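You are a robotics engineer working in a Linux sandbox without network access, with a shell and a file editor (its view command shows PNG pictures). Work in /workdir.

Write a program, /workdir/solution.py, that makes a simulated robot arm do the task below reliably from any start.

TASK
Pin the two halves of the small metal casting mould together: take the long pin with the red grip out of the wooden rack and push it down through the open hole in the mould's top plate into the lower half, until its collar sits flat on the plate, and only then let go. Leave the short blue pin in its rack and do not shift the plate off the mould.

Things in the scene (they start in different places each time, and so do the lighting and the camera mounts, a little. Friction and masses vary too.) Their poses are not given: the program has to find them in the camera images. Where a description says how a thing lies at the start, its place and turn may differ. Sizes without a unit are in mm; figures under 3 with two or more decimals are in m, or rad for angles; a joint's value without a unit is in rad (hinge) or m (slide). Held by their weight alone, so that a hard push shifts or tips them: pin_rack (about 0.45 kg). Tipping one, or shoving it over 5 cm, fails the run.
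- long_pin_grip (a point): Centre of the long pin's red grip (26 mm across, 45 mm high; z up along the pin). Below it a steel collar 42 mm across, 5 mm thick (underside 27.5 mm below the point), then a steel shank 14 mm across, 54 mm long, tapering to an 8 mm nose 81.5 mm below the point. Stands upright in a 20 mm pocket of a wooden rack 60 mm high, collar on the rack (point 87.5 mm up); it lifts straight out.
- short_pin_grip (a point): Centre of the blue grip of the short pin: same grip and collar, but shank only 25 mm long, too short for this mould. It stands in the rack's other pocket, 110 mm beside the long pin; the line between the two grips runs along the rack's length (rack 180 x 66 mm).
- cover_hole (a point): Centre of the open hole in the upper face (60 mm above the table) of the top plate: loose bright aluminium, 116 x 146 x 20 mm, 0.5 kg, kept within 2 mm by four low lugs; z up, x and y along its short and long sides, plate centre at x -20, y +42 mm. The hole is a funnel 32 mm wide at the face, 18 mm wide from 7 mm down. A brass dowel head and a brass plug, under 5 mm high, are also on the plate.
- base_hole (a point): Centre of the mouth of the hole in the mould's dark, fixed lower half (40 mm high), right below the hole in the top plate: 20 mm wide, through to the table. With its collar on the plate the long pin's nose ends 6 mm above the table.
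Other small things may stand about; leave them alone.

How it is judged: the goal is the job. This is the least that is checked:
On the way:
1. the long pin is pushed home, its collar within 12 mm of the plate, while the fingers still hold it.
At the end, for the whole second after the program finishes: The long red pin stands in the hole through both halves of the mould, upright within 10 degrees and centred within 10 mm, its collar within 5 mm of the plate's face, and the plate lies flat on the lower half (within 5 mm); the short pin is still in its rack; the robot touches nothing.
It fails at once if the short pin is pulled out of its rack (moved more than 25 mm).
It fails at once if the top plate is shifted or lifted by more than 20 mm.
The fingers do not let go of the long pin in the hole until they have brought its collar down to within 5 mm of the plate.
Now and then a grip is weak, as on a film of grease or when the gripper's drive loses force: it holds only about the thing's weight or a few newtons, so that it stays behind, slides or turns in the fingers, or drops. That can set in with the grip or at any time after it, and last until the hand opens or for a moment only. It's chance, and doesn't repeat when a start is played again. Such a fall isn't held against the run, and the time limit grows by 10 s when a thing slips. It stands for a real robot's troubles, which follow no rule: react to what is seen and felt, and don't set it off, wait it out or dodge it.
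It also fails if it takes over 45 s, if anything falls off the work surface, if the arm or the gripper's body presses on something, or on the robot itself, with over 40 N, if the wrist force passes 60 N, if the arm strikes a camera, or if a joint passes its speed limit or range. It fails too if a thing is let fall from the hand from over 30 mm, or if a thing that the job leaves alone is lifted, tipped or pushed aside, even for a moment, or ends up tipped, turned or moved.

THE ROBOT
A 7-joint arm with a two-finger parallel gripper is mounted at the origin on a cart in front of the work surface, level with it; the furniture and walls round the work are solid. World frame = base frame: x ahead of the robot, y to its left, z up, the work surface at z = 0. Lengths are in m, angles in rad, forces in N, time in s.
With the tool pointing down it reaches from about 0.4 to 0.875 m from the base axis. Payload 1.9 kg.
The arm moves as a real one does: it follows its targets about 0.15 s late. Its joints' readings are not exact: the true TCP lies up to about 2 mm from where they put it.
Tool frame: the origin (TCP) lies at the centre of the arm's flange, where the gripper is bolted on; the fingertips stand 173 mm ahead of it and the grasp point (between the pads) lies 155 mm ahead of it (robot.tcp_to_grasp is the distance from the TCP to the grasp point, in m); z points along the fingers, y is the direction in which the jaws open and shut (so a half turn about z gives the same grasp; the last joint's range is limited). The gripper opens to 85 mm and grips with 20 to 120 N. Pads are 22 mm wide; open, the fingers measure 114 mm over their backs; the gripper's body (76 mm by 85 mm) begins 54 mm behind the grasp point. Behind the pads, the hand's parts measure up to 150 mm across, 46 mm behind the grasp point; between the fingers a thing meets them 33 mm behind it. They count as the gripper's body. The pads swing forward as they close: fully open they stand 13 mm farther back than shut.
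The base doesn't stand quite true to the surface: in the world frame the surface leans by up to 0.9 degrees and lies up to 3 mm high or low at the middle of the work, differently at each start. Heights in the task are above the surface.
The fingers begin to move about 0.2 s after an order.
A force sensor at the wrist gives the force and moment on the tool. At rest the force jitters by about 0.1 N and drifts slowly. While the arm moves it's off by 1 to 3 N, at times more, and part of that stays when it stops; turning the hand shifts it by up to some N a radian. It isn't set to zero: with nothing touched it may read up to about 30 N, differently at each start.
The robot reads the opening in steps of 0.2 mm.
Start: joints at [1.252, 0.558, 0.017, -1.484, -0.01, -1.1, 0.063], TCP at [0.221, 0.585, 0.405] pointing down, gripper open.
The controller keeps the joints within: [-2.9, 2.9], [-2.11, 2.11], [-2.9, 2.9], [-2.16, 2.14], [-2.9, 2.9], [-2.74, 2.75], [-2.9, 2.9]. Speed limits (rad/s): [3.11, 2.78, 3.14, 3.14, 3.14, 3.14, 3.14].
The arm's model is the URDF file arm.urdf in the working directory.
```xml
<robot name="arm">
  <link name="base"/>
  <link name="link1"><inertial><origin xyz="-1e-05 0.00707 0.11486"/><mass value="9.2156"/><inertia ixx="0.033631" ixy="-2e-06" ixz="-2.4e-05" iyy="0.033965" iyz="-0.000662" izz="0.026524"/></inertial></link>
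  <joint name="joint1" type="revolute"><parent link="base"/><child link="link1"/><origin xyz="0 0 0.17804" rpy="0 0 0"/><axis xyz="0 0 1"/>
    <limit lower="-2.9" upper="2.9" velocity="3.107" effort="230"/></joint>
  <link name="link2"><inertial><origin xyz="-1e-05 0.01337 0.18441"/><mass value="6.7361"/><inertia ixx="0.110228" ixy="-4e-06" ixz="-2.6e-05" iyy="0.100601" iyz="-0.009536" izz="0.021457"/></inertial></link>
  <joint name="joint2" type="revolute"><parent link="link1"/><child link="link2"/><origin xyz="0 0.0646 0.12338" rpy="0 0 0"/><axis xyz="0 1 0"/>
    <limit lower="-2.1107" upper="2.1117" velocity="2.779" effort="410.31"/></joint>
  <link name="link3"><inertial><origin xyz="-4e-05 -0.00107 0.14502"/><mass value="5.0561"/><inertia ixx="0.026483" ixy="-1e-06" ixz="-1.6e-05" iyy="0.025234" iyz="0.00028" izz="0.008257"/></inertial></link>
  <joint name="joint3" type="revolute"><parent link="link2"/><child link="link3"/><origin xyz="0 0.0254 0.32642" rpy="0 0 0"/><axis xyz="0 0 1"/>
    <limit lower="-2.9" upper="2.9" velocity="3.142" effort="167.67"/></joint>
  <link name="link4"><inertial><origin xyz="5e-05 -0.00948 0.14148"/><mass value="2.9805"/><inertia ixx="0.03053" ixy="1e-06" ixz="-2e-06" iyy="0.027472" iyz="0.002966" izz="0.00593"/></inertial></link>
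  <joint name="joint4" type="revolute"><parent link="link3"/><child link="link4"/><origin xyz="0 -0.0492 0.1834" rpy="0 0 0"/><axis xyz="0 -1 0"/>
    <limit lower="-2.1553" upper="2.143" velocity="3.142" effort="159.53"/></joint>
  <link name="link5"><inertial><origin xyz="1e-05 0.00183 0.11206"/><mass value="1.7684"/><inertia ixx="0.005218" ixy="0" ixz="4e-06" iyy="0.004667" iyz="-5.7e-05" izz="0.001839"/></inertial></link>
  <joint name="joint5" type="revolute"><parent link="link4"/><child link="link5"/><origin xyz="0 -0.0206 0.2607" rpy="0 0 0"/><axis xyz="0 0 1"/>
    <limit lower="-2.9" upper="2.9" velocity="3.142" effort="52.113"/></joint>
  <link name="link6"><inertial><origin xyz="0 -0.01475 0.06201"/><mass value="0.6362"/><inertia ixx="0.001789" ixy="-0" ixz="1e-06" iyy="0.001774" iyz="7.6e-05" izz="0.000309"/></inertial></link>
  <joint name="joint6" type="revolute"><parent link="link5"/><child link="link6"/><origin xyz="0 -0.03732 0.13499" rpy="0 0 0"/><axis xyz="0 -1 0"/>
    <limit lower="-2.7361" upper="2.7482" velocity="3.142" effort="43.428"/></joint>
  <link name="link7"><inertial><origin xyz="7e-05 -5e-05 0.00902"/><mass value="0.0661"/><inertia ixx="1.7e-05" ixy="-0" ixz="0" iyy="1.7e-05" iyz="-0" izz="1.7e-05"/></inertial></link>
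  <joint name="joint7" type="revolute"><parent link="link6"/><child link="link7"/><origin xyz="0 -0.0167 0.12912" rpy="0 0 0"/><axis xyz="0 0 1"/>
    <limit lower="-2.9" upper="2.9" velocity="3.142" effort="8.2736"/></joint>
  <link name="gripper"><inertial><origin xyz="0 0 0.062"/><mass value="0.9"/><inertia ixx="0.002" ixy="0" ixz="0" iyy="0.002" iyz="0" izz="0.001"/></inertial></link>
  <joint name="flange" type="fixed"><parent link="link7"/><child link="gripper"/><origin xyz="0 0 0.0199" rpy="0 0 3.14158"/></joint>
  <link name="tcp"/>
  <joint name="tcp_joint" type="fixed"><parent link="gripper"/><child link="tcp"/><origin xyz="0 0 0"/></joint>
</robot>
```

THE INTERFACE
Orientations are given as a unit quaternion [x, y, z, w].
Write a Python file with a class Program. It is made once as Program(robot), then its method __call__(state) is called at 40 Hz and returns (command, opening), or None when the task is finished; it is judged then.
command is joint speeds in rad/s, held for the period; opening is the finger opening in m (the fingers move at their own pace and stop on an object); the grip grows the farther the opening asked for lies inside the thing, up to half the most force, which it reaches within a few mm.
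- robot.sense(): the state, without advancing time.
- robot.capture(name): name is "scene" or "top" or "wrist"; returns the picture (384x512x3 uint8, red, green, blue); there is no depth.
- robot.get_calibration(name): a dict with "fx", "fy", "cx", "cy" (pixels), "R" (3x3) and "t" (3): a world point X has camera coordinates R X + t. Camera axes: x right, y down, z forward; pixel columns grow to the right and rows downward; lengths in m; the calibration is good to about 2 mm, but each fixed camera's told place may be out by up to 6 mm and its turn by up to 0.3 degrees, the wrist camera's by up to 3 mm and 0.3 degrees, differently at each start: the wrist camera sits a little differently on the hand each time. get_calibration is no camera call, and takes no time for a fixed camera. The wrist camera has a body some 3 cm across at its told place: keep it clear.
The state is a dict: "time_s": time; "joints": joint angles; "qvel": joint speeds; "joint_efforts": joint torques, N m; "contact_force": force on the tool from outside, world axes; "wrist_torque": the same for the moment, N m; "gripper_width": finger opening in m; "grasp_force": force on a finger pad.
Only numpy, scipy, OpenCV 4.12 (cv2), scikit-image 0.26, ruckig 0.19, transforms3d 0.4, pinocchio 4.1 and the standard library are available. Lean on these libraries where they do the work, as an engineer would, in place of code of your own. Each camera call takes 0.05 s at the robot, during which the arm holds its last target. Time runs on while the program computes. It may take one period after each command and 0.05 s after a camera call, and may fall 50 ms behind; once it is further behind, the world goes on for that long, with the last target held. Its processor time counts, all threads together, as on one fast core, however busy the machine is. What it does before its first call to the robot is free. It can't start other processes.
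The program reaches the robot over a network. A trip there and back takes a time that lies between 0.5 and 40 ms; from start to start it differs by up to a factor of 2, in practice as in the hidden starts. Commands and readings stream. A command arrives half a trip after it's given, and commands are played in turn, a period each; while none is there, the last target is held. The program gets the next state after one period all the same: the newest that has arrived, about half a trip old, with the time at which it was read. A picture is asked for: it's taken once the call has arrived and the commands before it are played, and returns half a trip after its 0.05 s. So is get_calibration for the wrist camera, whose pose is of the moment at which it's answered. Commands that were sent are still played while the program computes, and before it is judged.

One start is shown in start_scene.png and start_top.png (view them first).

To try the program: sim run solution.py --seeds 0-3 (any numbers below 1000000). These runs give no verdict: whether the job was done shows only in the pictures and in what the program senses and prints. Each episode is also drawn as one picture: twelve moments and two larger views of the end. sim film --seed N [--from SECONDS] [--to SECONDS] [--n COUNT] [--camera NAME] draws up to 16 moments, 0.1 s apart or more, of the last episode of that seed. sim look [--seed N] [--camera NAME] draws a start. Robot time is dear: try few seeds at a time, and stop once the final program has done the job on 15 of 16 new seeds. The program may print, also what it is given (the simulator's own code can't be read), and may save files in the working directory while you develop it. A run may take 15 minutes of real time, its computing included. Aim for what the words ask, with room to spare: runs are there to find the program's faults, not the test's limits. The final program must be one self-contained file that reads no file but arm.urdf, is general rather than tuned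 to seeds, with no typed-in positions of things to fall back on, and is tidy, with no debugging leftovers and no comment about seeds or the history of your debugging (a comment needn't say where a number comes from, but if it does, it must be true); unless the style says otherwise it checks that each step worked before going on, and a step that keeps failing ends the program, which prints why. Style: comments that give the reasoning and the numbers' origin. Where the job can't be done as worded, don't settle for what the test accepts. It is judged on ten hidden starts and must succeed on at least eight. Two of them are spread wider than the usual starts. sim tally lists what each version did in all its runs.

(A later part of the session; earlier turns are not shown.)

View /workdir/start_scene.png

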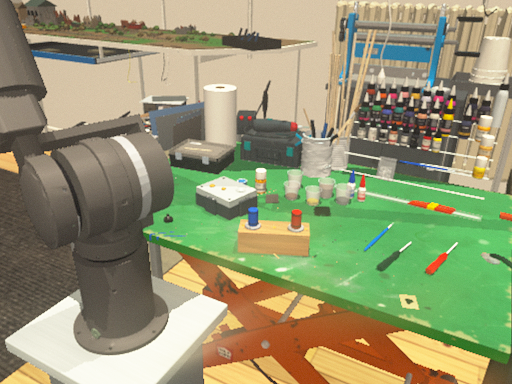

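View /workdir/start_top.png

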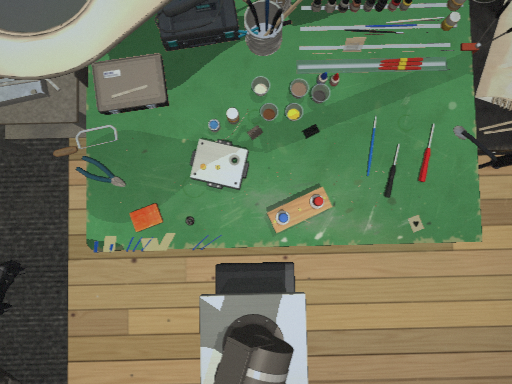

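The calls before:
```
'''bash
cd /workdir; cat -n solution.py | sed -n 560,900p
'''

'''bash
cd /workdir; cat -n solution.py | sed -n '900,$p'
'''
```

```text
   560	        return np.r_[pin.centre[1] / 0.001, pin.axis[1] / 0.01, 4 * np.tanh(changes / 4)]
   561	
   562	    def fits():
   563	        yield fit_pin(view, last, prior)
   564	        for tilt in (0, 0.5, -0.5):
   565	            guess = Pin(last.centre, turn([0, 1, 0], tilt) @ last.axis)
   566	            for patch in patches_at(view, last.centre):
   567	                yield fit_pin(view, fit_patch(view, patch, guess, prior), prior)
   568	
   569	    return best_fit(fits())
   570	
   571	
   572	# ------------------------------------------------------------------------ kinematics and planning
   573	
   574	def shifted(pose, offset):
   575	    return pinocchio.SE3(pose.rotation, pose.translation + offset)
   576	
   577	
   578	def pointing_down(yaw):
   579	    return turn(UP, yaw) @ np.diag([1.0, -1.0, -1.0])
   580	
   581	
   582	def along_pin(pin, distance):
   583	    """The point on the pin's axis this far below the grip's centre."""
   584	    return pin.centre - distance * pin.axis
   585	
   586	
   587	def displacement(a, b):
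   588	    """How far the grip or the nose has moved between two poses of the pin."""
   589	    return max(np.linalg.norm(along_pin(a, d) - along_pin(b, d))
   590	               for d in (0, GRIP_TO_COLLAR + SHANK_LENGTH))
   591	
   592	
   593	def hand_over(mouth, held, rotation, gap):
   594	    """The hand pose that has the held pin's shank on a hole's axis, its collar `gap` above it."""
   595	    middle = rotation @ along_pin(held, GRIP_TO_COLLAR + SHANK_LENGTH / 2)
   596	    return pinocchio.SE3(rotation, mouth + (gap - SHANK_LENGTH / 2) * UP - middle)
   597	
   598	
   599	def hand_on(pin, hold, slant=0.0, roll=0.0, lift=0.0):
   600	    """The hand pose that closes the jaws square to a pin.
   601	
   602	    slant: the hand's angle to the pin, about the jaws' axis (0: from the grip's end; negative: with
   603	    the camera on the nose's side). roll: about the pin. lift: of the pads off the pin's axis.
   604	    """
   605	    first, second = across(pin.axis)
   606	    y = np.cos(roll) * first + np.sin(roll) * second
   607	    x = np.cross(pin.axis, y)
   608	    return pinocchio.SE3(np.column_stack([x, y, -pin.axis]) @ turn([0, 1, 0], slant),
   609	                         along_pin(pin, hold.below) - lift * np.sign(slant) * x)
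   610	
   611	
   612	def way_out(pin):
   613	    """The direction in which a pin comes free."""
   614	    return pin.axis if pin.axis[2] > STEEP else UP
   615	
   616	
   617	def uprighting(rotation, held):
   618	    """The least change to the hand's rotation that stands the held pin upright."""
   619	    axis = rotation @ held.axis
   620	    return pinocchio.Quaternion.FromTwoVectors(axis, UP).matrix() @ rotation
   621	
   622	
   623	class Arm:
   624	    """Kinematics of the hand frame. Joint 3 is left alone: the other six fix the pose."""
   625	
   626	    def __init__(self, tcp_to_grasp):
   627	        self.model = pinocchio.buildModelFromUrdf("arm.urdf")
   628	        tcp = self.model.frames[self.model.getFrameId("tcp")]
   629	        self.frame = self.model.addFrame(pinocchio.Frame(
   630	            "hand", tcp.parentJoint, tcp.placement * pinocchio.SE3(np.eye(3), tcp_to_grasp * UP),
   631	            pinocchio.FrameType.OP_FRAME))
   632	        self.data = self.model.createData()
   633	
   634	    def pose(self, q):
   635	        pinocchio.forwardKinematics(self.model, self.data, q)
   636	        return pinocchio.updateFramePlacement(self.model, self.data, self.frame).copy()
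   637	
   638	    def converge(self, pose, q):
   639	        """Damped Newton steps from q to the pose, heedless of limits; None if it isn't reached."""
   640	        for _ in range(30):
   641	            now = self.pose(q)
   642	            error = np.r_[pose.translation - now.translation,
   643	                          pinocchio.log3(pose.rotation @ now.rotation.T)]
   644	            if error @ error < 1e-11:
   645	                return q
   646	            J = pinocchio.computeFrameJacobian(self.model, self.data, q, self.frame,
   647	                                               pinocchio.LOCAL_WORLD_ALIGNED)
   648	            J[:, 2] = 0
   649	            step = J.T @ np.linalg.solve(J @ J.T + 1e-5 * np.eye(6), error)
   650	            q = q + step / max(1.0, np.abs(step).max() / 0.3)
   651	        return None
   652	
   653	    def allowed(self, q, margin):
   654	        """Within the limits, and on one side of the singularity of the straight wrist."""
   655	        return (q is not None and np.all(q > self.model.lowerPositionLimit + margin)
   656	                and np.all(q < self.model.upperPositionLimit - margin) and q[5] < -4 * margin)
   657	
   658	    def nearby(self, pose, q):
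   659	        q = self.converge(pose, q)
   660	        return q if self.allowed(q, 0.008) else None
   661	
   662	    def posture(self, pose):
   663	        """Elbow-up joints for a pose anywhere, with room left for corrections; None if there's none."""
   664	        seed = np.array([np.arctan2(*pose.translation[1::-1]), 0.6, 0, -1.6, 0, -0.95, 0])
   665	        twist = self.pose(seed).rotation.T @ pose.rotation
   666	        seed[6] = np.arctan2(twist[1, 0] - twist[0, 1], twist[0, 0] + twist[1, 1])
   667	        q = self.converge(pose, seed)
   668	        if q is not None:
   669	            q[6] = (q[6] + np.pi) % (2 * np.pi) - np.pi
   670	        return q if self.allowed(q, 0.05) else None
   671	
   672	    def line(self, q, goal):
   673	        """Waypoints of a straight move of the hand; None if it can't be followed."""
   674	        start = self.pose(q)
   675	        spin = pinocchio.log3(goal.rotation @ start.rotation.T)
   676	        path = [q]
   677	        for s in np.linspace(0, 1, 9)[1:]:
   678	            q = self.nearby(pinocchio.SE3(
   679	                turn(spin, s) @ start.rotation,
   680	                (1 - s) * start.translation + s * goal.translation), q)
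   681	            if q is None:
   682	                return None
   683	            path.append(q)
   684	        return path
   685	
   686	    def sweep(self, q, goal):
   687	        """Waypoints of a joint move, lifted where the hand would sag below the line of its ends."""
   688	        path = np.linspace(q, goal, 11)
   689	        heights = np.linspace(self.pose(q).translation[2], self.pose(goal).translation[2], 11)
   690	        for i in range(1, 10):
   691	            pose = self.pose(path[i])
   692	            lifted = self.nearby(shifted(pose, max(heights[i] - pose.translation[2], 0) * UP), path[i])
   693	            if lifted is not None:
   694	                path[i] = lifted
   695	        return path
   696	
   697	
   698	class JointCommand:
   699	    """Turns joint targets into speeds, with a lead that breaks the joints loose when they reverse."""
   700	
   701	    def __init__(self, q, speed_limits):
   702	        self.sent, self.last_target = q.copy(), q.copy()
   703	        self.limits = 0.85 * speed_limits
   704	        self.friction = np.zeros(7)  # the friction that the joints now have to overcome
   705	        self.wound = np.zeros(7)  # how much of it their integrators have taken over
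   706	
   707	    def towards(self, target):
   708	        # The friction changes sides over about 2 mrad of travel, so tiny corrections don't kick.
   709	        self.friction = np.clip(self.friction + 6 * (target - self.last_target), -STICTION, STICTION)
   710	        lead = self.friction - self.wound
   711	        self.wound += lead * DT / WIND_UP
   712	        speeds = np.clip((target + lead - self.sent) / DT, -self.limits, self.limits)
   713	        self.sent += speeds * DT
   714	        self.last_target = target.copy()
   715	        return speeds
   716	
   717	
   718	class Bench:
   719	    """What the hand must keep clear of, and the choice of grasps that follows from it."""
   720	
   721	    def __init__(self, arm, top, plate, red, blue, camera):
   722	        self.arm, self.top, self.plate = arm, top, plate
   723	        self.level = plate.hole[2] - FACE_Z  # the table's height at the mould
   724	        self.table_z = self.level  # and where the hand goes down to it
   725	        self.blocked = []  # grasps on the way to which the hand touched something
   726	        mould = plate.hole - turn(UP, plate.yaw)[:, :2] @ HOLE_IN_PLATE
   727	        rack_yaw = np.arctan2(*(blue - red)[1::-1])
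   728	        # (centre, turn, half sizes, height). The mould's base and brass heads add 4 mm; its lugs
   729	        # show in the pictures as about 50 mm long and 15 mm proud.
   730	        self.boxes = [(mould, plate.yaw, PLATE_HALF + 0.004, FACE_Z + 0.004),
   731	                      (mould, plate.yaw, np.array([PLATE_HALF[0] + 0.015, 0.026]), 0.052),
   732	                      (mould, plate.yaw, np.array([0.026, PLATE_HALF[1] + 0.015]), 0.052),
   733	                      ((red + blue) / 2, rack_yaw, RACK_HALF + 0.003, FACE_Z),
   734	                      (blue, rack_yaw, np.full(2, 0.024), FACE_Z + 0.050)]
   735	        self.body = np.vstack([
   736	            box_points([-0.020, -0.070, -0.100], [0.020, 0.070, -0.062], 0.02),  # finger drives
   737	            box_points([-0.038, -0.043, -0.155], [0.038, 0.043, -0.054], 0.03),  # gripper body
   738	            box_points([-0.050, -0.050, -0.330], [0.050, 0.050, -0.175], 0.05),  # the arm's wrist
   739	            box_points(camera - 0.018, camera + 0.018, 0.018)])
   740	
   741	        self.clutter = self.guess_heights(mould)
   742	        self.red_at_start = cv2.dilate(is_red(top.image).astype(np.float32), np.ones((13, 13)))
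   743	
   744	    def guess_heights(self, middle):
   745	        """A map, in the top picture, of how high the other things on the bench may stand."""
   746	        top = self.top
   747	        tint = top.image / (top.image.sum(-1, keepdims=True) + 1)
   748	        around = top.project(middle + box_points([-0.15, -0.25, 0], [0.15, 0.25, 0], 0.02))
   749	        odd = np.linalg.norm(tint - np.median(top.sample(around[None], tint)[0], 0), axis=-1) > 0.11
   750	        odd = odd.astype(np.uint8)  # whatever isn't of the bench top's colour
   751	        for centre, yaw, half, height in self.boxes:  # these are known, and dealt with exactly
   752	            corners = box_points([*-half - 0.01, 0], [*half + 0.01, height], 1.0)
   753	            pixels = top.project(corners @ turn(UP, yaw).T + centre * [1, 1, 0])
   754	            cv2.fillConvexPoly(odd, cv2.convexHull(np.round(pixels).astype(np.int32)), 0)
   755	        count, labels = cv2.connectedComponents(cv2.morphologyEx(odd, cv2.MORPH_OPEN, np.ones((3, 3))))
   756	        heights = np.zeros(count, np.float32)
   757	        for i in range(1, count):
   758	            width, length = sorted(cv2.minAreaRect(cv2.findNonZero(np.uint8(labels == i)))[1])
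   759	            lies_flat = length > 2.5 * width and width * top.pixel_size(middle) < 0.03
   760	            heights[i] = 0.03 if lies_flat else 0.10  # a tool; or a cup or bottle
   761	        return cv2.GaussianBlur(cv2.dilate(heights[labels], np.ones((7, 7))), (0, 0), 1.5)
   762	
   763	    def was_red(self, place):
   764	        return self.top.sample(self.top.project(place[None, None]), self.red_at_start)[0, 0] > 0.5
   765	
   766	    def costs(self, poses, opening):
   767	        """How undesirable each hand pose is; infinite where it would touch something known."""
   768	        rotations = np.array([pose.rotation for pose in poses])
   769	        origins = np.array([pose.translation for pose in poses])
   770	        fingers = np.vstack(finger_solids(opening))
   771	        points = np.vstack([fingers, self.body]) @ rotations.transpose(0, 2, 1) + origins[:, None]
   772	        room = height = points[..., 2] - self.table_z
   773	        for centre, yaw, half, top in self.boxes:
   774	            beside = np.abs((points - centre) @ turn(UP, yaw)[:, :2]) - half
   775	            room = np.minimum(room, np.maximum(beside.max(-1), points[..., 2] - self.level - top))
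   776	        finger_room, body_room = (r.min(1) for r in np.split(room, [len(fingers)], 1))
   777	        # The risk is full 40 mm below a thing's guessed top and fades out 10 mm above it.
   778	        guess = self.top.sample(self.top.project(points * [1, 1, 0] + 0.04 * UP), self.clutter)
   779	        risk = np.clip((guess + 0.01 - height) / 0.05, 0, 1) * (guess > 0.005)
   780	        # Tall things stand at the back of the bench, so the wrist shouldn't lean far out there.
   781	        wrist_radius = np.linalg.norm((origins - 0.3 * rotations[:, :, 2])[:, :2], axis=1)
   782	        lean = wrist_radius - np.maximum(np.linalg.norm(origins[:, :2], axis=1), 0.65)
   783	        # The unit of cost is a hand tilted by 1 rad.
   784	        cost = (np.arccos(np.clip(-rotations[:, 2, 2], -1, 1)) ** 2 + 4 * risk.max(1)
   785	                + 10 * np.maximum(lean, 0) + 100 * np.maximum(0.007 - finger_room, 0)
   786	                + 30 * np.maximum(0.025 - body_room, 0))
   787	        for pose in self.blocked:
   788	            alike = np.sum(rotations[:, :, 1:] * pose.rotation[:, 1:], 1)
   789	            cost += 5 * ((np.abs(alike).min(1) > 0.95) & (np.linalg.norm(origins - pose.translation, axis=1) < 0.02))
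   790	        return np.where((finger_room > 0.002) & (body_room > 0.006), cost, np.inf)
   791	
   792	    def choose(self, poses, hold, q, extra=0.0, out=UP):
   793	        """The plan for the best of some hand poses that can be reached along a line from above."""
   794	        best = Plan()
   795	        costs = self.costs(poses, hold.opening) + extra
   796	        for i in np.argsort(costs):
   797	            if costs[i] >= best.cost:
   798	                break
   799	            low = self.arm.posture(poses[i])
   800	            if low is None:
   801	                continue
   802	            rise = (TRAVEL_Z - poses[i].translation[2]) / out[2]
   803	            high = self.arm.converge(shifted(poses[i], rise * out), low)
   804	            if self.arm.allowed(high, 0.05) and np.abs(high - low).max() < 1.0:
   805	                cost = costs[i] + 0.1 * np.linalg.norm(high - q)
   806	                if cost < best.cost:
   807	                    best = Plan(cost, poses[i], high, hold)
   808	        return best
   809	
   810	    def insertion(self, held, q):
   811	        """The best way round the hole's axis to put the held pin in."""
   812	        upright = uprighting(self.arm.pose(q).rotation, held)
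   813	        rolls = np.radians(np.arange(-180, 180, 15))
   814	        poses = [hand_over(self.plate.hole, held, turn(UP, a) @ upright, 0) for a in rolls]
   815	        # Not turning the hand is best: errors common to the pin and the hole then cancel.
   816	        return self.choose(poses, BY_GRIP, q, 0.15 * np.abs(rolls))
   817	
   818	    def grasp_at(self, pin, hold, slant, q):
   819	        """The best grasp at one slant."""
   820	        if pin.axis[2] > STEEP:
   821	            options = [(roll, 0.0) for roll in np.radians(np.arange(0, 360, 15))]
   822	        else:  # the hand must be above; the pads reach past the pin, so they may have to sit high
   823	            options = [(roll + np.pi * (slant > 0), lift)
   824	                       for roll in (0, 0.2, -0.2, 0.4, -0.4) for lift in (0, 0.004, 0.008, 0.011)]
   825	        poses = [hand_on(pin, hold, slant, *option) for option in options]
   826	        return self.choose(poses, hold, q, 20 * np.array(options)[:, 1], way_out(pin))
   827	
   828	    def grasp(self, pin, q):
   829	        """The best grasp that also lets the pin be put in.
   830	
   831	        The hand has to slant for a lying pin, or one too near the base to be reached straight down;
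   832	        it then stands as slanted at the hole.
   833	        """
   834	        hold = BY_GRIP if pin.axis[2] > STEEP else BY_GRIP_NARROW
   835	        best = Plan()
   836	        for slant in np.radians(sorted(range(-70, 71, 10), key=abs)):
   837	            if slant ** 2 >= best.cost:  # the tilt at the hole alone would cost more
   838	                break
   839	            plan = self.grasp_at(pin, hold, slant, q)
   840	            if plan.cost < best.cost:
   841	                cost = plan.cost + self.insertion(moved(plan.pose.inverse(), pin), plan.above).cost
   842	                cost += 0.5 * max(slant, 0)  # then the camera sees the grip's end and little else
   843	                if cost < best.cost:
   844	                    best = plan._replace(cost=cost)
   845	        return best
   846	
   847	    def any_grasp(self, pin, q):
   848	        """The best grasp on a lying pin just for moving it."""
   849	        # The slants are limited so that the fingers' links don't lean onto the collar.
   850	        options = ((BY_GRIP_NARROW, (60, 75, 90, 105)), (BY_NECK, (90, 105, 120)),
   851	                   (BY_SHANK, (60, 75, 90, 105, 120)))
   852	        return min((self.grasp_at(pin, hold, sign * np.radians(slant), q)
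   853	                    for hold, slants in options for slant in slants for sign in (-1, 1)),
   854	                   key=lambda plan: plan.cost)
   855	
   856	    def resting_place(self, pin, grasp):
   857	        """Where to lay a pin held by `grasp`: in the open, its grip's end away from the base."""
   858	        z = pin.centre[2] - lowest_point(pin) + self.table_z
   859	        heading = np.arctan2(pin.axis[1], pin.axis[0])
   860	        moves = []
   861	        for radius, bearing, aside in product((0.50, 0.55, 0.60), np.arange(-0.6, 0.61, 0.1),
   862	                                              (-1.4, -0.7, 0, 0.7, 1.4)):
   863	            rotation = turn(UP, bearing + aside - heading)
   864	            centre = turn(UP, bearing) @ [radius, 0, z]
   865	            moves.append(pinocchio.SE3(rotation, centre - rotation @ pin.centre))
   866	        # There must be room for the later slanted grasp, and round the shank for the pin itself.
   867	        regrasp = hand_on(pin, BY_GRIP_NARROW, np.arcsin(pin.axis[2]) - np.pi / 4, 0, 0.011)
   868	        round_shank = shifted(hand_on(pin, BY_SHANK, -np.pi / 2), 0.02 * UP)
   869	        extra = sum(self.costs([move * pose for move in moves], OPEN) for pose in (regrasp, round_shank))
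   870	        return self.choose([move * grasp.pose for move in moves], grasp.hold, grasp.above, extra)
   871	
   872	
   873	# ------------------------------------------------------------------------------------- the job
   874	
   875	class Program:
   876	    """Each step is a generator that sets self.target and self.opening, and yields once a period."""
   877	
   878	    def __init__(self, robot):
   879	        self.robot = robot
   880	        self.arm = Arm(robot.tcp_to_grasp)
   881	        self.state = robot.sense()
   882	        self.home = np.array(self.state["joints"], float)
   883	        self.target = self.home.copy()  # where the joints should be; they follow 0.15 s late
   884	        self.command = JointCommand(self.home, self.arm.model.velocityLimit)
   885	        self.opening = OPEN
   886	        self.forces = deque([self.state["contact_force"]], 4)
   887	        self.K, camera = read_calibration(robot.get_calibration("wrist"))
   888	        self.mount = self.hand().inverse() * camera
   889	        self.free_force = None  # what the sensor reads with the hand as now and nothing touched
   890	        self.give = np.zeros(3)
   891	        self.bench = None
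   892	        self.pocket = None  # the mouth of the long pin's pocket in the rack
   893	        self.held = None  # the pin in the hand frame, while it's held
   894	        self.last_seen = None  # where in the world it last was
   895	        self.steps = self.job()
   896	
   897	    def __call__(self, state):
   898	        self.state = state
   899	        self.forces.append(state["contact_force"])
   900	        if self.held and not self.empty():
```

```text
   900	        if self.held and not self.empty():
   901	            self.last_seen = self.hand().translation.copy()
   902	        try:
   903	            next(self.steps)
   904	            return self.command.towards(self.target), self.opening
   905	        except StopIteration:
   906	            return None
   907	        except Failure as reason:
   908	            self.say(f"giving up: {reason}")
   909	            return None
   910	
   911	    def say(self, text):
   912	        print(f"{self.state['time_s']:5.1f} s  {text}")
   913	
   914	    # ---- senses
   915	
   916	    def hand(self):
   917	        return self.arm.pose(np.asarray(self.state["joints"], float))
   918	
   919	    def empty(self):
   920	        """Whether the fingers have come within 4 mm of what's asked: then nothing has stopped them."""
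   921	        return self.state["gripper_width"] < self.opening + 0.004
   922	
   923	    def weak(self):
   924	        return self.state["grasp_force"] < 15  # a sound grip has 60 N
   925	
   926	    def force_at_rest(self):
   927	        return np.mean(self.forces, 0)
   928	
   929	    def top_view(self):
   930	        return View(self.robot.capture("top"), *read_calibration(self.robot.get_calibration("top")))
   931	
   932	    def wrist_view(self, in_hand_frame=False):
   933	        """A wrist picture, taken at rest, posed in the world or in the hand frame."""
   934	        image = self.robot.capture("wrist")
   935	        self.state = self.robot.sense()
   936	        hand = pinocchio.SE3.Identity() if in_hand_frame else self.hand()
   937	        fingers = [placed(hand, f) for f in finger_solids(self.state["gripper_width"])]
   938	        return View(image, self.K, hand * self.mount, fingers)
   939	
   940	    def look_in_hand(self, offset_doubt=0.0007, tilt_doubt=0.2, fresh=False):
   941	        """Update where the pin sits in the fingers; returns how far it has moved there."""
   942	        view = self.wrist_view(in_hand_frame=True)
   943	        if self.empty():
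   944	            raise Lost("the pin has left the fingers")
   945	        seen = held_pin(view, self.held, offset_doubt, tilt_doubt)
   946	        if seen is None:
   947	            # The opening says it's there, and landing at the right depth has to bear that out.
   948	            self.say("the pin can't be made out between the fingers")
   949	            return 0.0
   950	        shift = grip_extents(view, pin_frame(seen)) - grip_extents(view, pin_frame(self.held))
   951	        if not fresh and np.abs(shift).max() < 1.5:  # px, about 1 mm: only the light has changed
   952	            return 0.0
   953	        change, self.held = displacement(seen, self.held), seen
   954	        return change
   955	
   956	    # ---- motions
   957	
   958	    def wait(self, seconds, until=lambda: False):
   959	        for _ in range(round(seconds / DT)):
   960	            if until():
   961	                return
   962	            yield
   963	
   964	    def settle(self):
   965	        yield from self.wait(0.25)
   966	        yield from self.wait(0.5, lambda: np.abs(self.state["qvel"]).max() < 0.012)
   967	
   968	    def follow(self, path, speed=0.7):
   969	        """Run through joint waypoints in free space, the hand going no faster than `speed`."""
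   970	        if path is None:
   971	            raise Failure("the arm can't reach along its way")
   972	        knots = np.linspace(0, 1, len(path))
   973	        spline = CubicSpline(knots, path)
   974	        points = [self.arm.pose(q).translation for q in path]
   975	        joint_rate = np.max(np.abs(spline(np.linspace(0, 1, 50), 1)) / self.arm.model.velocityLimit) + 1e-6
   976	        hand_rate = np.linalg.norm(np.diff(points, axis=0), axis=1).max() / knots[1] + 1e-6
   977	        # One jerk-limited profile for the whole path, at 3/4 of the joints' speed limits at most.
   978	        wanted = ruckig.InputParameter(1)
   979	        wanted.current_position, wanted.target_position = [0.0], [1.0]
   980	        wanted.max_velocity = [min(0.75 / joint_rate, speed / hand_rate, 20.0)]
   981	        wanted.max_acceleration = [3 * wanted.max_velocity[0]]
   982	        wanted.max_jerk = [8 * wanted.max_acceleration[0]]
   983	        profile = ruckig.Trajectory(1)
   984	        ruckig.Ruckig(1).calculate(wanted, profile)
   985	        zero = self.force_at_rest()
   986	        for t in np.arange(DT, profile.duration + DT, DT):
   987	            if np.linalg.norm(self.force_at_rest() - zero) > 30:  # moving alone adds under 15 N
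   988	                self.target = np.asarray(self.state["joints"], float)
   989	                yield
   990	                raise Failure("the hand met something on a free move")
   991	            self.target = spline(profile.at_time(min(t, profile.duration))[0][0])
   992	            yield
   993	
   994	    def move(self, pose, speed):
   995	        yield from self.follow(self.arm.line(self.target, pose), speed)
   996	
   997	    def travel(self, q, speed=0.7):
   998	        yield from self.follow(self.arm.sweep(self.target, q), speed)
   999	
  1000	    def rise(self, z):
  1001	        now = self.arm.pose(self.target)
  1002	        if now.translation[2] < z - 0.002:
  1003	            yield from self.move(shifted(now, (z - now.translation[2]) * UP), 0.5)
  1004	
  1005	    def feel_along(self, direction, goal, speed, limit=TOUCH):
  1006	        """Advance to the pose `goal`, giving way to side forces. Returns whether a touch stopped it.
  1007	
  1008	        What the hand has given way is kept in self.give from one stretch to the next.
  1009	        """
  1010	        place, rate = self.arm.pose(self.target).translation.copy(), 0.0
  1011	        width, weak = self.state["gripper_width"], self.weak()
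  1012	        overrun = 0.0
  1013	        while overrun < 0.25:  # the arm is still catching up after the last command
  1014	            if self.held and self.empty():
  1015	                raise Lost("the pin has left the fingers")
  1016	            force = self.state["contact_force"] - self.free_force
  1017	            push = -force @ direction
  1018	            # If the grip changes on the way down, the pin may slide and land at any moment.
  1019	            slipping = self.held and direction[2] < 0 and (
  1020	                self.weak() != weak or abs(self.state["gripper_width"] - width) > 0.0008)
  1021	            if push > limit or slipping:
  1022	                # The target is ahead of the arm: take it back, or the arm would press on. The faster,
  1023	                # the farther; from a crawl it stays 0.3 mm ahead, which keeps the contact.
  1024	                ahead = (place - self.hand().translation) @ direction + 0.1 * (rate - CRAWL) - 0.0003
  1025	                self.reach(goal.rotation, place - ahead * direction)
  1026	                yield from self.settle()
  1027	                return push > limit
  1028	            side = force + push * direction
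  1029	            excess = max(np.linalg.norm(side) - TOUCH / 2, 0.0)
  1030	            self.give += min(0.0004 * excess, 0.006) * unit(side + 1e-9) * DT
  1031	            error = goal.translation + self.give - place
  1032	            left = max(error @ direction, 0.0)
  1033	            rate = min(rate + 0.4 * DT, speed / (1 + excess / 3), np.sqrt(0.6 * left), left / DT)
  1034	            place += rate * direction * DT + 0.25 * (error - (error @ direction) * direction)
  1035	            overrun += DT * (left < 1e-5)
  1036	            self.reach(goal.rotation, place)
  1037	            yield
  1038	        return False
  1039	
  1040	    def reach(self, rotation, place):
  1041	        q = self.arm.nearby(pinocchio.SE3(rotation, place), self.target)
  1042	        if q is None:
  1043	            raise Failure("the arm can't reach along its way")
  1044	        self.target = q
  1045	
  1046	    def draw_out(self, distance, direction=UP):
  1047	        """Lift the held pin gently, so that it doesn't drag along what it stands in."""
  1048	        self.give = np.zeros(3)
  1049	        goal = shifted(self.arm.pose(self.target), distance * direction)
  1050	        if (yield from self.feel_along(direction, goal, 0.07, 2.5 * TOUCH)):  # allows for some rubbing
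  1051	            raise Failure("the pin is stuck")
  1052	
  1053	    def view_from_above(self, point, yaw=None, z=LOOK_Z, ahead=0.0):
  1054	        """Look with the camera straight above a point, where an error of height matters least.
  1055	
  1056	        Without a yaw the hand keeps its own, if joint 7 allows. `ahead` stands the camera off.
  1057	        """
  1058	        x_axis = self.arm.pose(self.target).rotation[:, 0]
  1059	        for angle in (np.arctan2(x_axis[1], x_axis[0]), LOOK_YAW) if yaw is None else (yaw,):
  1060	            rotation = pointing_down(angle)
  1061	            place = (point - rotation @ (self.mount.translation - [ahead, 0, 0])) * [1, 1, 0]
  1062	            radius = np.linalg.norm(place)
  1063	            q = self.arm.posture(pinocchio.SE3(rotation, place * np.clip(radius, MIN_RADIUS, 0.8) / radius + z * UP))
  1064	            if q is not None and (radius > MIN_RADIUS - 0.03 or angle in (yaw, LOOK_YAW)):
  1065	                yield from self.travel(q)
  1066	                yield from self.settle()
  1067	                return self.wrist_view()
  1068	        raise Failure("there's no place within reach to look from")
  1069	
  1070	    def zero_force(self):
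  1071	        """Come to rest, touching nothing, and take the sensor's reading as zero."""
  1072	        yield from self.settle()
  1073	        self.give, self.free_force = np.zeros(3), self.force_at_rest()
  1074	
  1075	    def open_fingers(self, opening=OPEN):
  1076	        self.opening, self.held = opening, None
  1077	        yield from self.wait(1.5, lambda: abs(self.state["gripper_width"] - opening) < 0.003)
  1078	        if self.state["gripper_width"] < opening - 0.008:
  1079	            raise Failure("the fingers don't open")
  1080	
  1081	    # ---- steps
  1082	
  1083	    def job(self):
  1084	        yield from self.survey()
  1085	        for _ in range(5):
  1086	            try:
  1087	                pin = yield from self.locate()
  1088	                in_hole = yield from self.pick(pin)
  1089	                if not in_hole:
  1090	                    yield from self.carry()
  1091	                yield from self.push_home(self.bench.plate.hole, in_hole)
  1092	                yield from self.release()
  1093	                self.say("done: the pin stands in the mould with its collar on the plate")
  1094	                return
  1095	            except Lost as reason:
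  1096	                self.say(f"{reason}; starting again")
  1097	                self.held = None
  1098	                yield from self.rise(TRAVEL_Z)
  1099	                self.opening = OPEN
  1100	        raise Failure("the pin was lost five times")
  1101	
  1102	    def survey(self):
  1103	        """Find the rack and the mould, measure the hole, and correct the wrist camera's place."""
  1104	        for _ in range(3):
  1105	            top = self.top_view()
  1106	            pins, rough = find_rack(top), find_plate(top)
  1107	            if pins and rough:
  1108	                break
  1109	        else:
  1110	            raise Failure(f"the top camera can't find the {'mould' if pins else 'rack'}")
  1111	        for z in (LOOK_Z, LOOK_Z + 0.04):
  1112	            views = []
  1113	            for yaw in (-LOOK_YAW, LOOK_YAW):
  1114	                views.append((yield from self.view_from_above(rough.hole, yaw, z)))
  1115	            fit = fit_plate(views, rough)
  1116	            if fit:
  1117	                break
  1118	        else:
  1119	            raise Failure("the wrist camera can't make out the plate and its hole")
  1120	        plate, error = fit
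  1121	        self.mount = shifted(self.mount, pointing_down(-LOOK_YAW).T @ error)
  1122	        top_error = (plate.hole - rough.hole) * [1, 1, 0]
  1123	        top = View(top.image, top.K, shifted(top.pose, top_error))
  1124	        red, blue = (p + top_error for p in pins)
  1125	        self.bench = Bench(self.arm, top, plate, red, blue, self.mount.translation)
  1126	        self.pocket = self.last_seen = np.r_[red[:2], plate.hole[2]]
  1127	        self.say(f"hole at {np.round(plate.hole, 4)}")
  1128	
  1129	    def locate(self):
  1130	        """The pin's pose: in its pocket, in the hole or, after a fall, anywhere near."""
  1131	        for mouth in (self.pocket, self.bench.plate.hole):
  1132	            if np.linalg.norm((self.last_seen - mouth)[:2]) < 0.02:
  1133	                pin = standing_pin((yield from self.view_from_above(mouth)), mouth)
  1134	                if pin:
  1135	                    return pin
  1136	        for use_top in (False, True):
  1137	            if use_top:
  1138	                yield from self.travel(self.home)  # out of the top camera's way
  1139	                yield from self.settle()
  1140	                wide = self.top_view()
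  1141	            else:  # the camera looks 18 degrees backwards, so stand off to have the spot mid-picture
  1142	                wide = yield from self.view_from_above(self.last_seen, z=0.28, ahead=0.10)
  1143	            places = [place for place, _ in blobs(wide, red_mask(wide), 0.04, 0.6, 5.0)
  1144	                      if 0.3 < np.hypot(*place[:2]) < 0.85]
  1145	            # Other red things were there from the start, so try new ones first.
  1146	            places.sort(key=lambda p: (self.bench.was_red(p), np.linalg.norm(p - self.last_seen)))
  1147	            for place in places[:2]:
  1148	                pin = yield from self.inspect(place)
  1149	                if pin:
  1150	                    return pin
  1151	        raise Failure("the pin can't be found")
  1152	
  1153	    def inspect(self, place):
  1154	        """The pose of the pin that lies about at `place`, or None."""
  1155	        pin = fallen_pin((yield from self.view_from_above(place)), place, self.bench.level)
  1156	        if pin:
  1157	            self.say(f"pin found at {np.round(pin.centre, 3)}, axis {np.round(pin.axis, 2)}")
  1158	            if abs(lowest_point(pin) - self.bench.level) < 0.008:
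  1159	                self.bench.table_z = lowest_point(pin)
  1160	        return pin
  1161	
  1162	    def close_on(self, pin, plan):
  1163	        """Bring the open fingers round the pin as planned, and grip it."""
  1164	        self.opening = plan.hold.opening
  1165	        out, above = way_out(pin), plan.above
  1166	        if pin.axis[2] > STEEP and plan.pose.rotation[2, 2] < -0.98:  # no need to go so high
  1167	            above = self.arm.converge(shifted(plan.pose, (LOOK_Z - plan.pose.translation[2]) * out), above)
  1168	        yield from self.travel(above)
  1169	        yield from self.open_fingers(plan.hold.opening)
  1170	        yield from self.move(shifted(plan.pose, 0.035 * out), 0.5)
  1171	        yield from self.zero_force()
  1172	        near_table = pin.axis[2] < STEEP  # then the last 5 mm go slowly, as the fingertips may land
  1173	        if (yield from self.feel_along(-out, shifted(plan.pose, 0.005 * near_table * out), 0.06)):
  1174	            self.bench.blocked.append(plan.pose)
  1175	            raise Lost("the hand touched something on the way to the pin")
  1176	        if near_table and (yield from self.feel_along(-out, plan.pose, 3 * CRAWL)):
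  1177	            yield from self.move(shifted(self.hand(), 0.003 * out), 0.05)  # the pads swing forward to close
  1178	
  1179	        self.opening = plan.hold.width - SQUEEZE
  1180	        yield from self.wait(1.0, lambda: self.state["grasp_force"] > 40 or self.empty())
  1181	        yield from self.wait(0.15)
  1182	        if abs(self.state["gripper_width"] - plan.hold.width) > 0.005 or self.weak():
  1183	            yield from self.open_fingers(plan.hold.opening)
  1184	            raise Lost("the fingers didn't close firmly on the pin")
  1185	        expected = moved(self.hand().inverse(), pin)
  1186	        self.held = Pin(expected.centre * [1, 0, 1], unit(expected.axis * [1, 0, 1]))
  1187	
  1188	    def lay_in_the_open(self, pin, plan):
  1189	        """Move a pin that lies badly to where it can be gripped for putting in. Returns its new pose."""
  1190	        place = self.bench.resting_place(pin, plan)
  1191	        if place.pose is None:
  1192	            raise Failure("there's no free place to lay the pin")
  1193	        yield from self.close_on(pin, plan)
  1194	        yield from self.draw_out(0.010)
  1195	        yield from self.rise(TRAVEL_Z)
  1196	        yield from self.travel(place.above, 0.5)
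  1197	        if self.empty():
  1198	            raise Lost("the pin has left the fingers")
  1199	        yield from self.move(shifted(place.pose, 0.008 * UP), 0.5)
  1200	        yield from self.zero_force()
  1201	        # The table may be 5 mm lower here than where it was measured.
  1202	        yield from self.feel_along(-UP, shifted(place.pose, -0.005 * UP), 3 * CRAWL)
  1203	        self.last_seen = moved(self.hand(), self.held).centre
  1204	        yield from self.open_fingers(plan.hold.opening)
  1205	        yield from self.rise(LOOK_Z)
  1206	        self.opening = OPEN
  1207	        pin = yield from self.inspect(self.last_seen)
  1208	        if pin is None:
  1209	            raise Lost("the pin isn't where it was laid")
  1210	        return pin
  1211	
  1212	    def pick(self, pin):
  1213	        """Grip the pin and lift it. Returns whether it stands in the mould's hole already."""
  1214	        self.last_seen = pin.centre
  1215	        plan = self.bench.grasp(pin, self.target)
  1216	        if plan.cost > 3.5 and pin.axis[2] < STEEP:  # in the open, a lying pin costs 1.5 to 3
  1217	            other = self.bench.any_grasp(pin, self.target)
  1218	            if other.cost + 2.0 < plan.cost:
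  1219	                self.say("the pin lies badly; moving it into the open first")
  1220	                pin = yield from self.lay_in_the_open(pin, other)
  1221	                plan = self.bench.grasp(pin, self.target)
  1222	        if plan.pose is None:
  1223	            raise Failure("there's no way to grip the pin where it is")
  1224	        yield from self.close_on(pin, plan)
  1225	        collar = along_pin(pin, GRIP_TO_COLLAR)
  1226	        standing = angle_between(pin.axis, UP) < 0.05
  1227	        # A standing pin was measured from straight above, and closing on it hardly moves it.
  1228	        self.look_in_hand(*((0.0004, 0.004) if standing else (0.002, 0.04)), fresh=True)
  1229	
  1230	        if standing and np.linalg.norm(collar - self.bench.plate.hole) < 0.010:
  1231	            # It fell in by itself: raise it a little, to be pushed home by the fingers.
  1232	            yield from self.draw_out(0.016)
  1233	            self.look_in_hand()
  1234	            return True
  1235	        yield from self.draw_out(SHANK_LENGTH if pin.axis[2] > STEEP else 0.010, way_out(pin))
  1236	        if standing and (self.look_in_hand() > SLIP or self.weak()):
  1237	            # A grip this weak may drop the pin on the way, and the pocket is right below.
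  1238	            self.say("the grip is weak")
  1239	            yield from self.push_home(collar, True)
  1240	            yield from self.open_fingers()
  1241	            raise Lost("the pin is back in the rack for a new grip")
  1242	        yield from self.rise(TRAVEL_Z)
  1243	        self.look_in_hand()
  1244	        return False
  1245	
  1246	    def carry(self):
  1247	        """Bring the pin upright over the hole, at travel height."""
  1248	        for _ in range(3):
  1249	            plan = self.bench.insertion(self.held, self.target)
  1250	            if plan.pose is None:
  1251	                raise Failure("the hand can't stand the pin in the hole as it's held")
  1252	            yield from self.travel(plan.above, 0.5)
  1253	            self.look_in_hand()
  1254	            if angle_between(self.arm.pose(self.target).rotation @ self.held.axis, UP) < 0.2:
  1255	                return  # push_home sees to the rest
  1256	            self.say("the pin has turned in the fingers")
  1257	        raise Failure("the pin keeps turning in the fingers")
  1258	
  1259	    def aim(self, mouth):
  1260	        """Hold the nose 10 mm over the mouth, until the pin has stayed put in the fingers."""
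  1261	        for _ in range(4):
  1262	            rotation = self.arm.pose(self.target).rotation
  1263	            if angle_between(rotation @ self.held.axis, UP) > 0.025:  # less is measuring noise
  1264	                rotation = uprighting(rotation, self.held)
  1265	            yield from self.move(hand_over(mouth, self.held, rotation, SHANK_LENGTH + 0.010), 0.25)
  1266	            if self.look_in_hand() < SLIP:
  1267	                break
  1268	            self.say("the pin has slipped in the fingers")
  1269	        yield from self.zero_force()
  1270	
  1271	    def push_home(self, mouth, started):
  1272	        """Push the pin down a hole until its collar is on the face. `started`: it's aimed already."""
  1273	        if not started:
  1274	            yield from self.aim(mouth)
  1275	        gap, blocked = self.collar_gap(mouth), 0
  1276	        line = self.arm.pose(self.target)  # in the hole only the side forces may steer the hand off it
  1277	        for _ in range(12):
  1278	            # Stop and look on the way, since a pin that has slid down would land early. The arm is
  1279	            # stiff and answers late, so the last 4 mm, where the collar lands, are a crawl.
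  1280	            stop = 0.025 if gap > 0.035 else 0.004 if gap > 0.007 else -0.004
  1281	            speed = 0.022 if stop > 0 else CRAWL
  1282	            height = mouth[2] + stop - (line.rotation @ along_pin(self.held, GRIP_TO_COLLAR))[2]
  1283	            goal = shifted(line, (height - line.translation[2]) * UP)
  1284	            touched = yield from self.feel_along(-UP, goal, speed)
  1285	            slid = self.look_in_hand(tilt_doubt=0.01)  # the hole keeps it from turning
  1286	            gap = self.collar_gap(mouth)
  1287	            # Nothing but the collar can land this deep. A weak grip can't press: then the sign is
  1288	            # that the pin has ridden up in the fingers.
  1289	            down = abs(gap) < 0.0045
  1290	            if down and speed == CRAWL and (touched or slid > 0.002):
  1291	                self.say(f"collar down ({'felt' if touched else 'seen'}; gap {1000 * gap:.1f} mm)")
  1292	                return
  1293	            if touched and not down:
  1294	                blocked += 1
  1295	                if blocked % 2:  # once may be a graze on the funnel
  1296	                    continue
  1297	                self.say(f"the pin is blocked with its collar {1000 * gap:.0f} mm above the face")
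  1298	                if blocked == 6:
  1299	                    break
  1300	                yield from self.draw_out(SHANK_LENGTH + 0.010 - gap)
  1301	                self.look_in_hand()
  1302	                yield from self.aim(mouth)
  1303	                gap, line = self.collar_gap(mouth), self.arm.pose(self.target)
  1304	        raise Failure("the pin won't go home")
  1305	
  1306	    def collar_gap(self, mouth):
  1307	        return along_pin(moved(self.hand(), self.held), GRIP_TO_COLLAR)[2] - mouth[2]
  1308	
  1309	    def release(self):
  1310	        """Let go, draw back, and check that the pin stands as it should."""
  1311	        hole = self.bench.plate.hole
  1312	        yield from self.open_fingers()
  1313	        yield from self.rise(LOOK_Z)
  1314	        yield from self.settle()
  1315	        pin = standing_pin(self.wrist_view(), hole)
  1316	        if pin is None:
  1317	            pin = standing_pin((yield from self.view_from_above(hole)), hole)
  1318	        if pin is None or np.linalg.norm(along_pin(pin, GRIP_TO_COLLAR) - hole) > 0.008:
  1319	            raise Lost("the pin doesn't stand in the hole")
```

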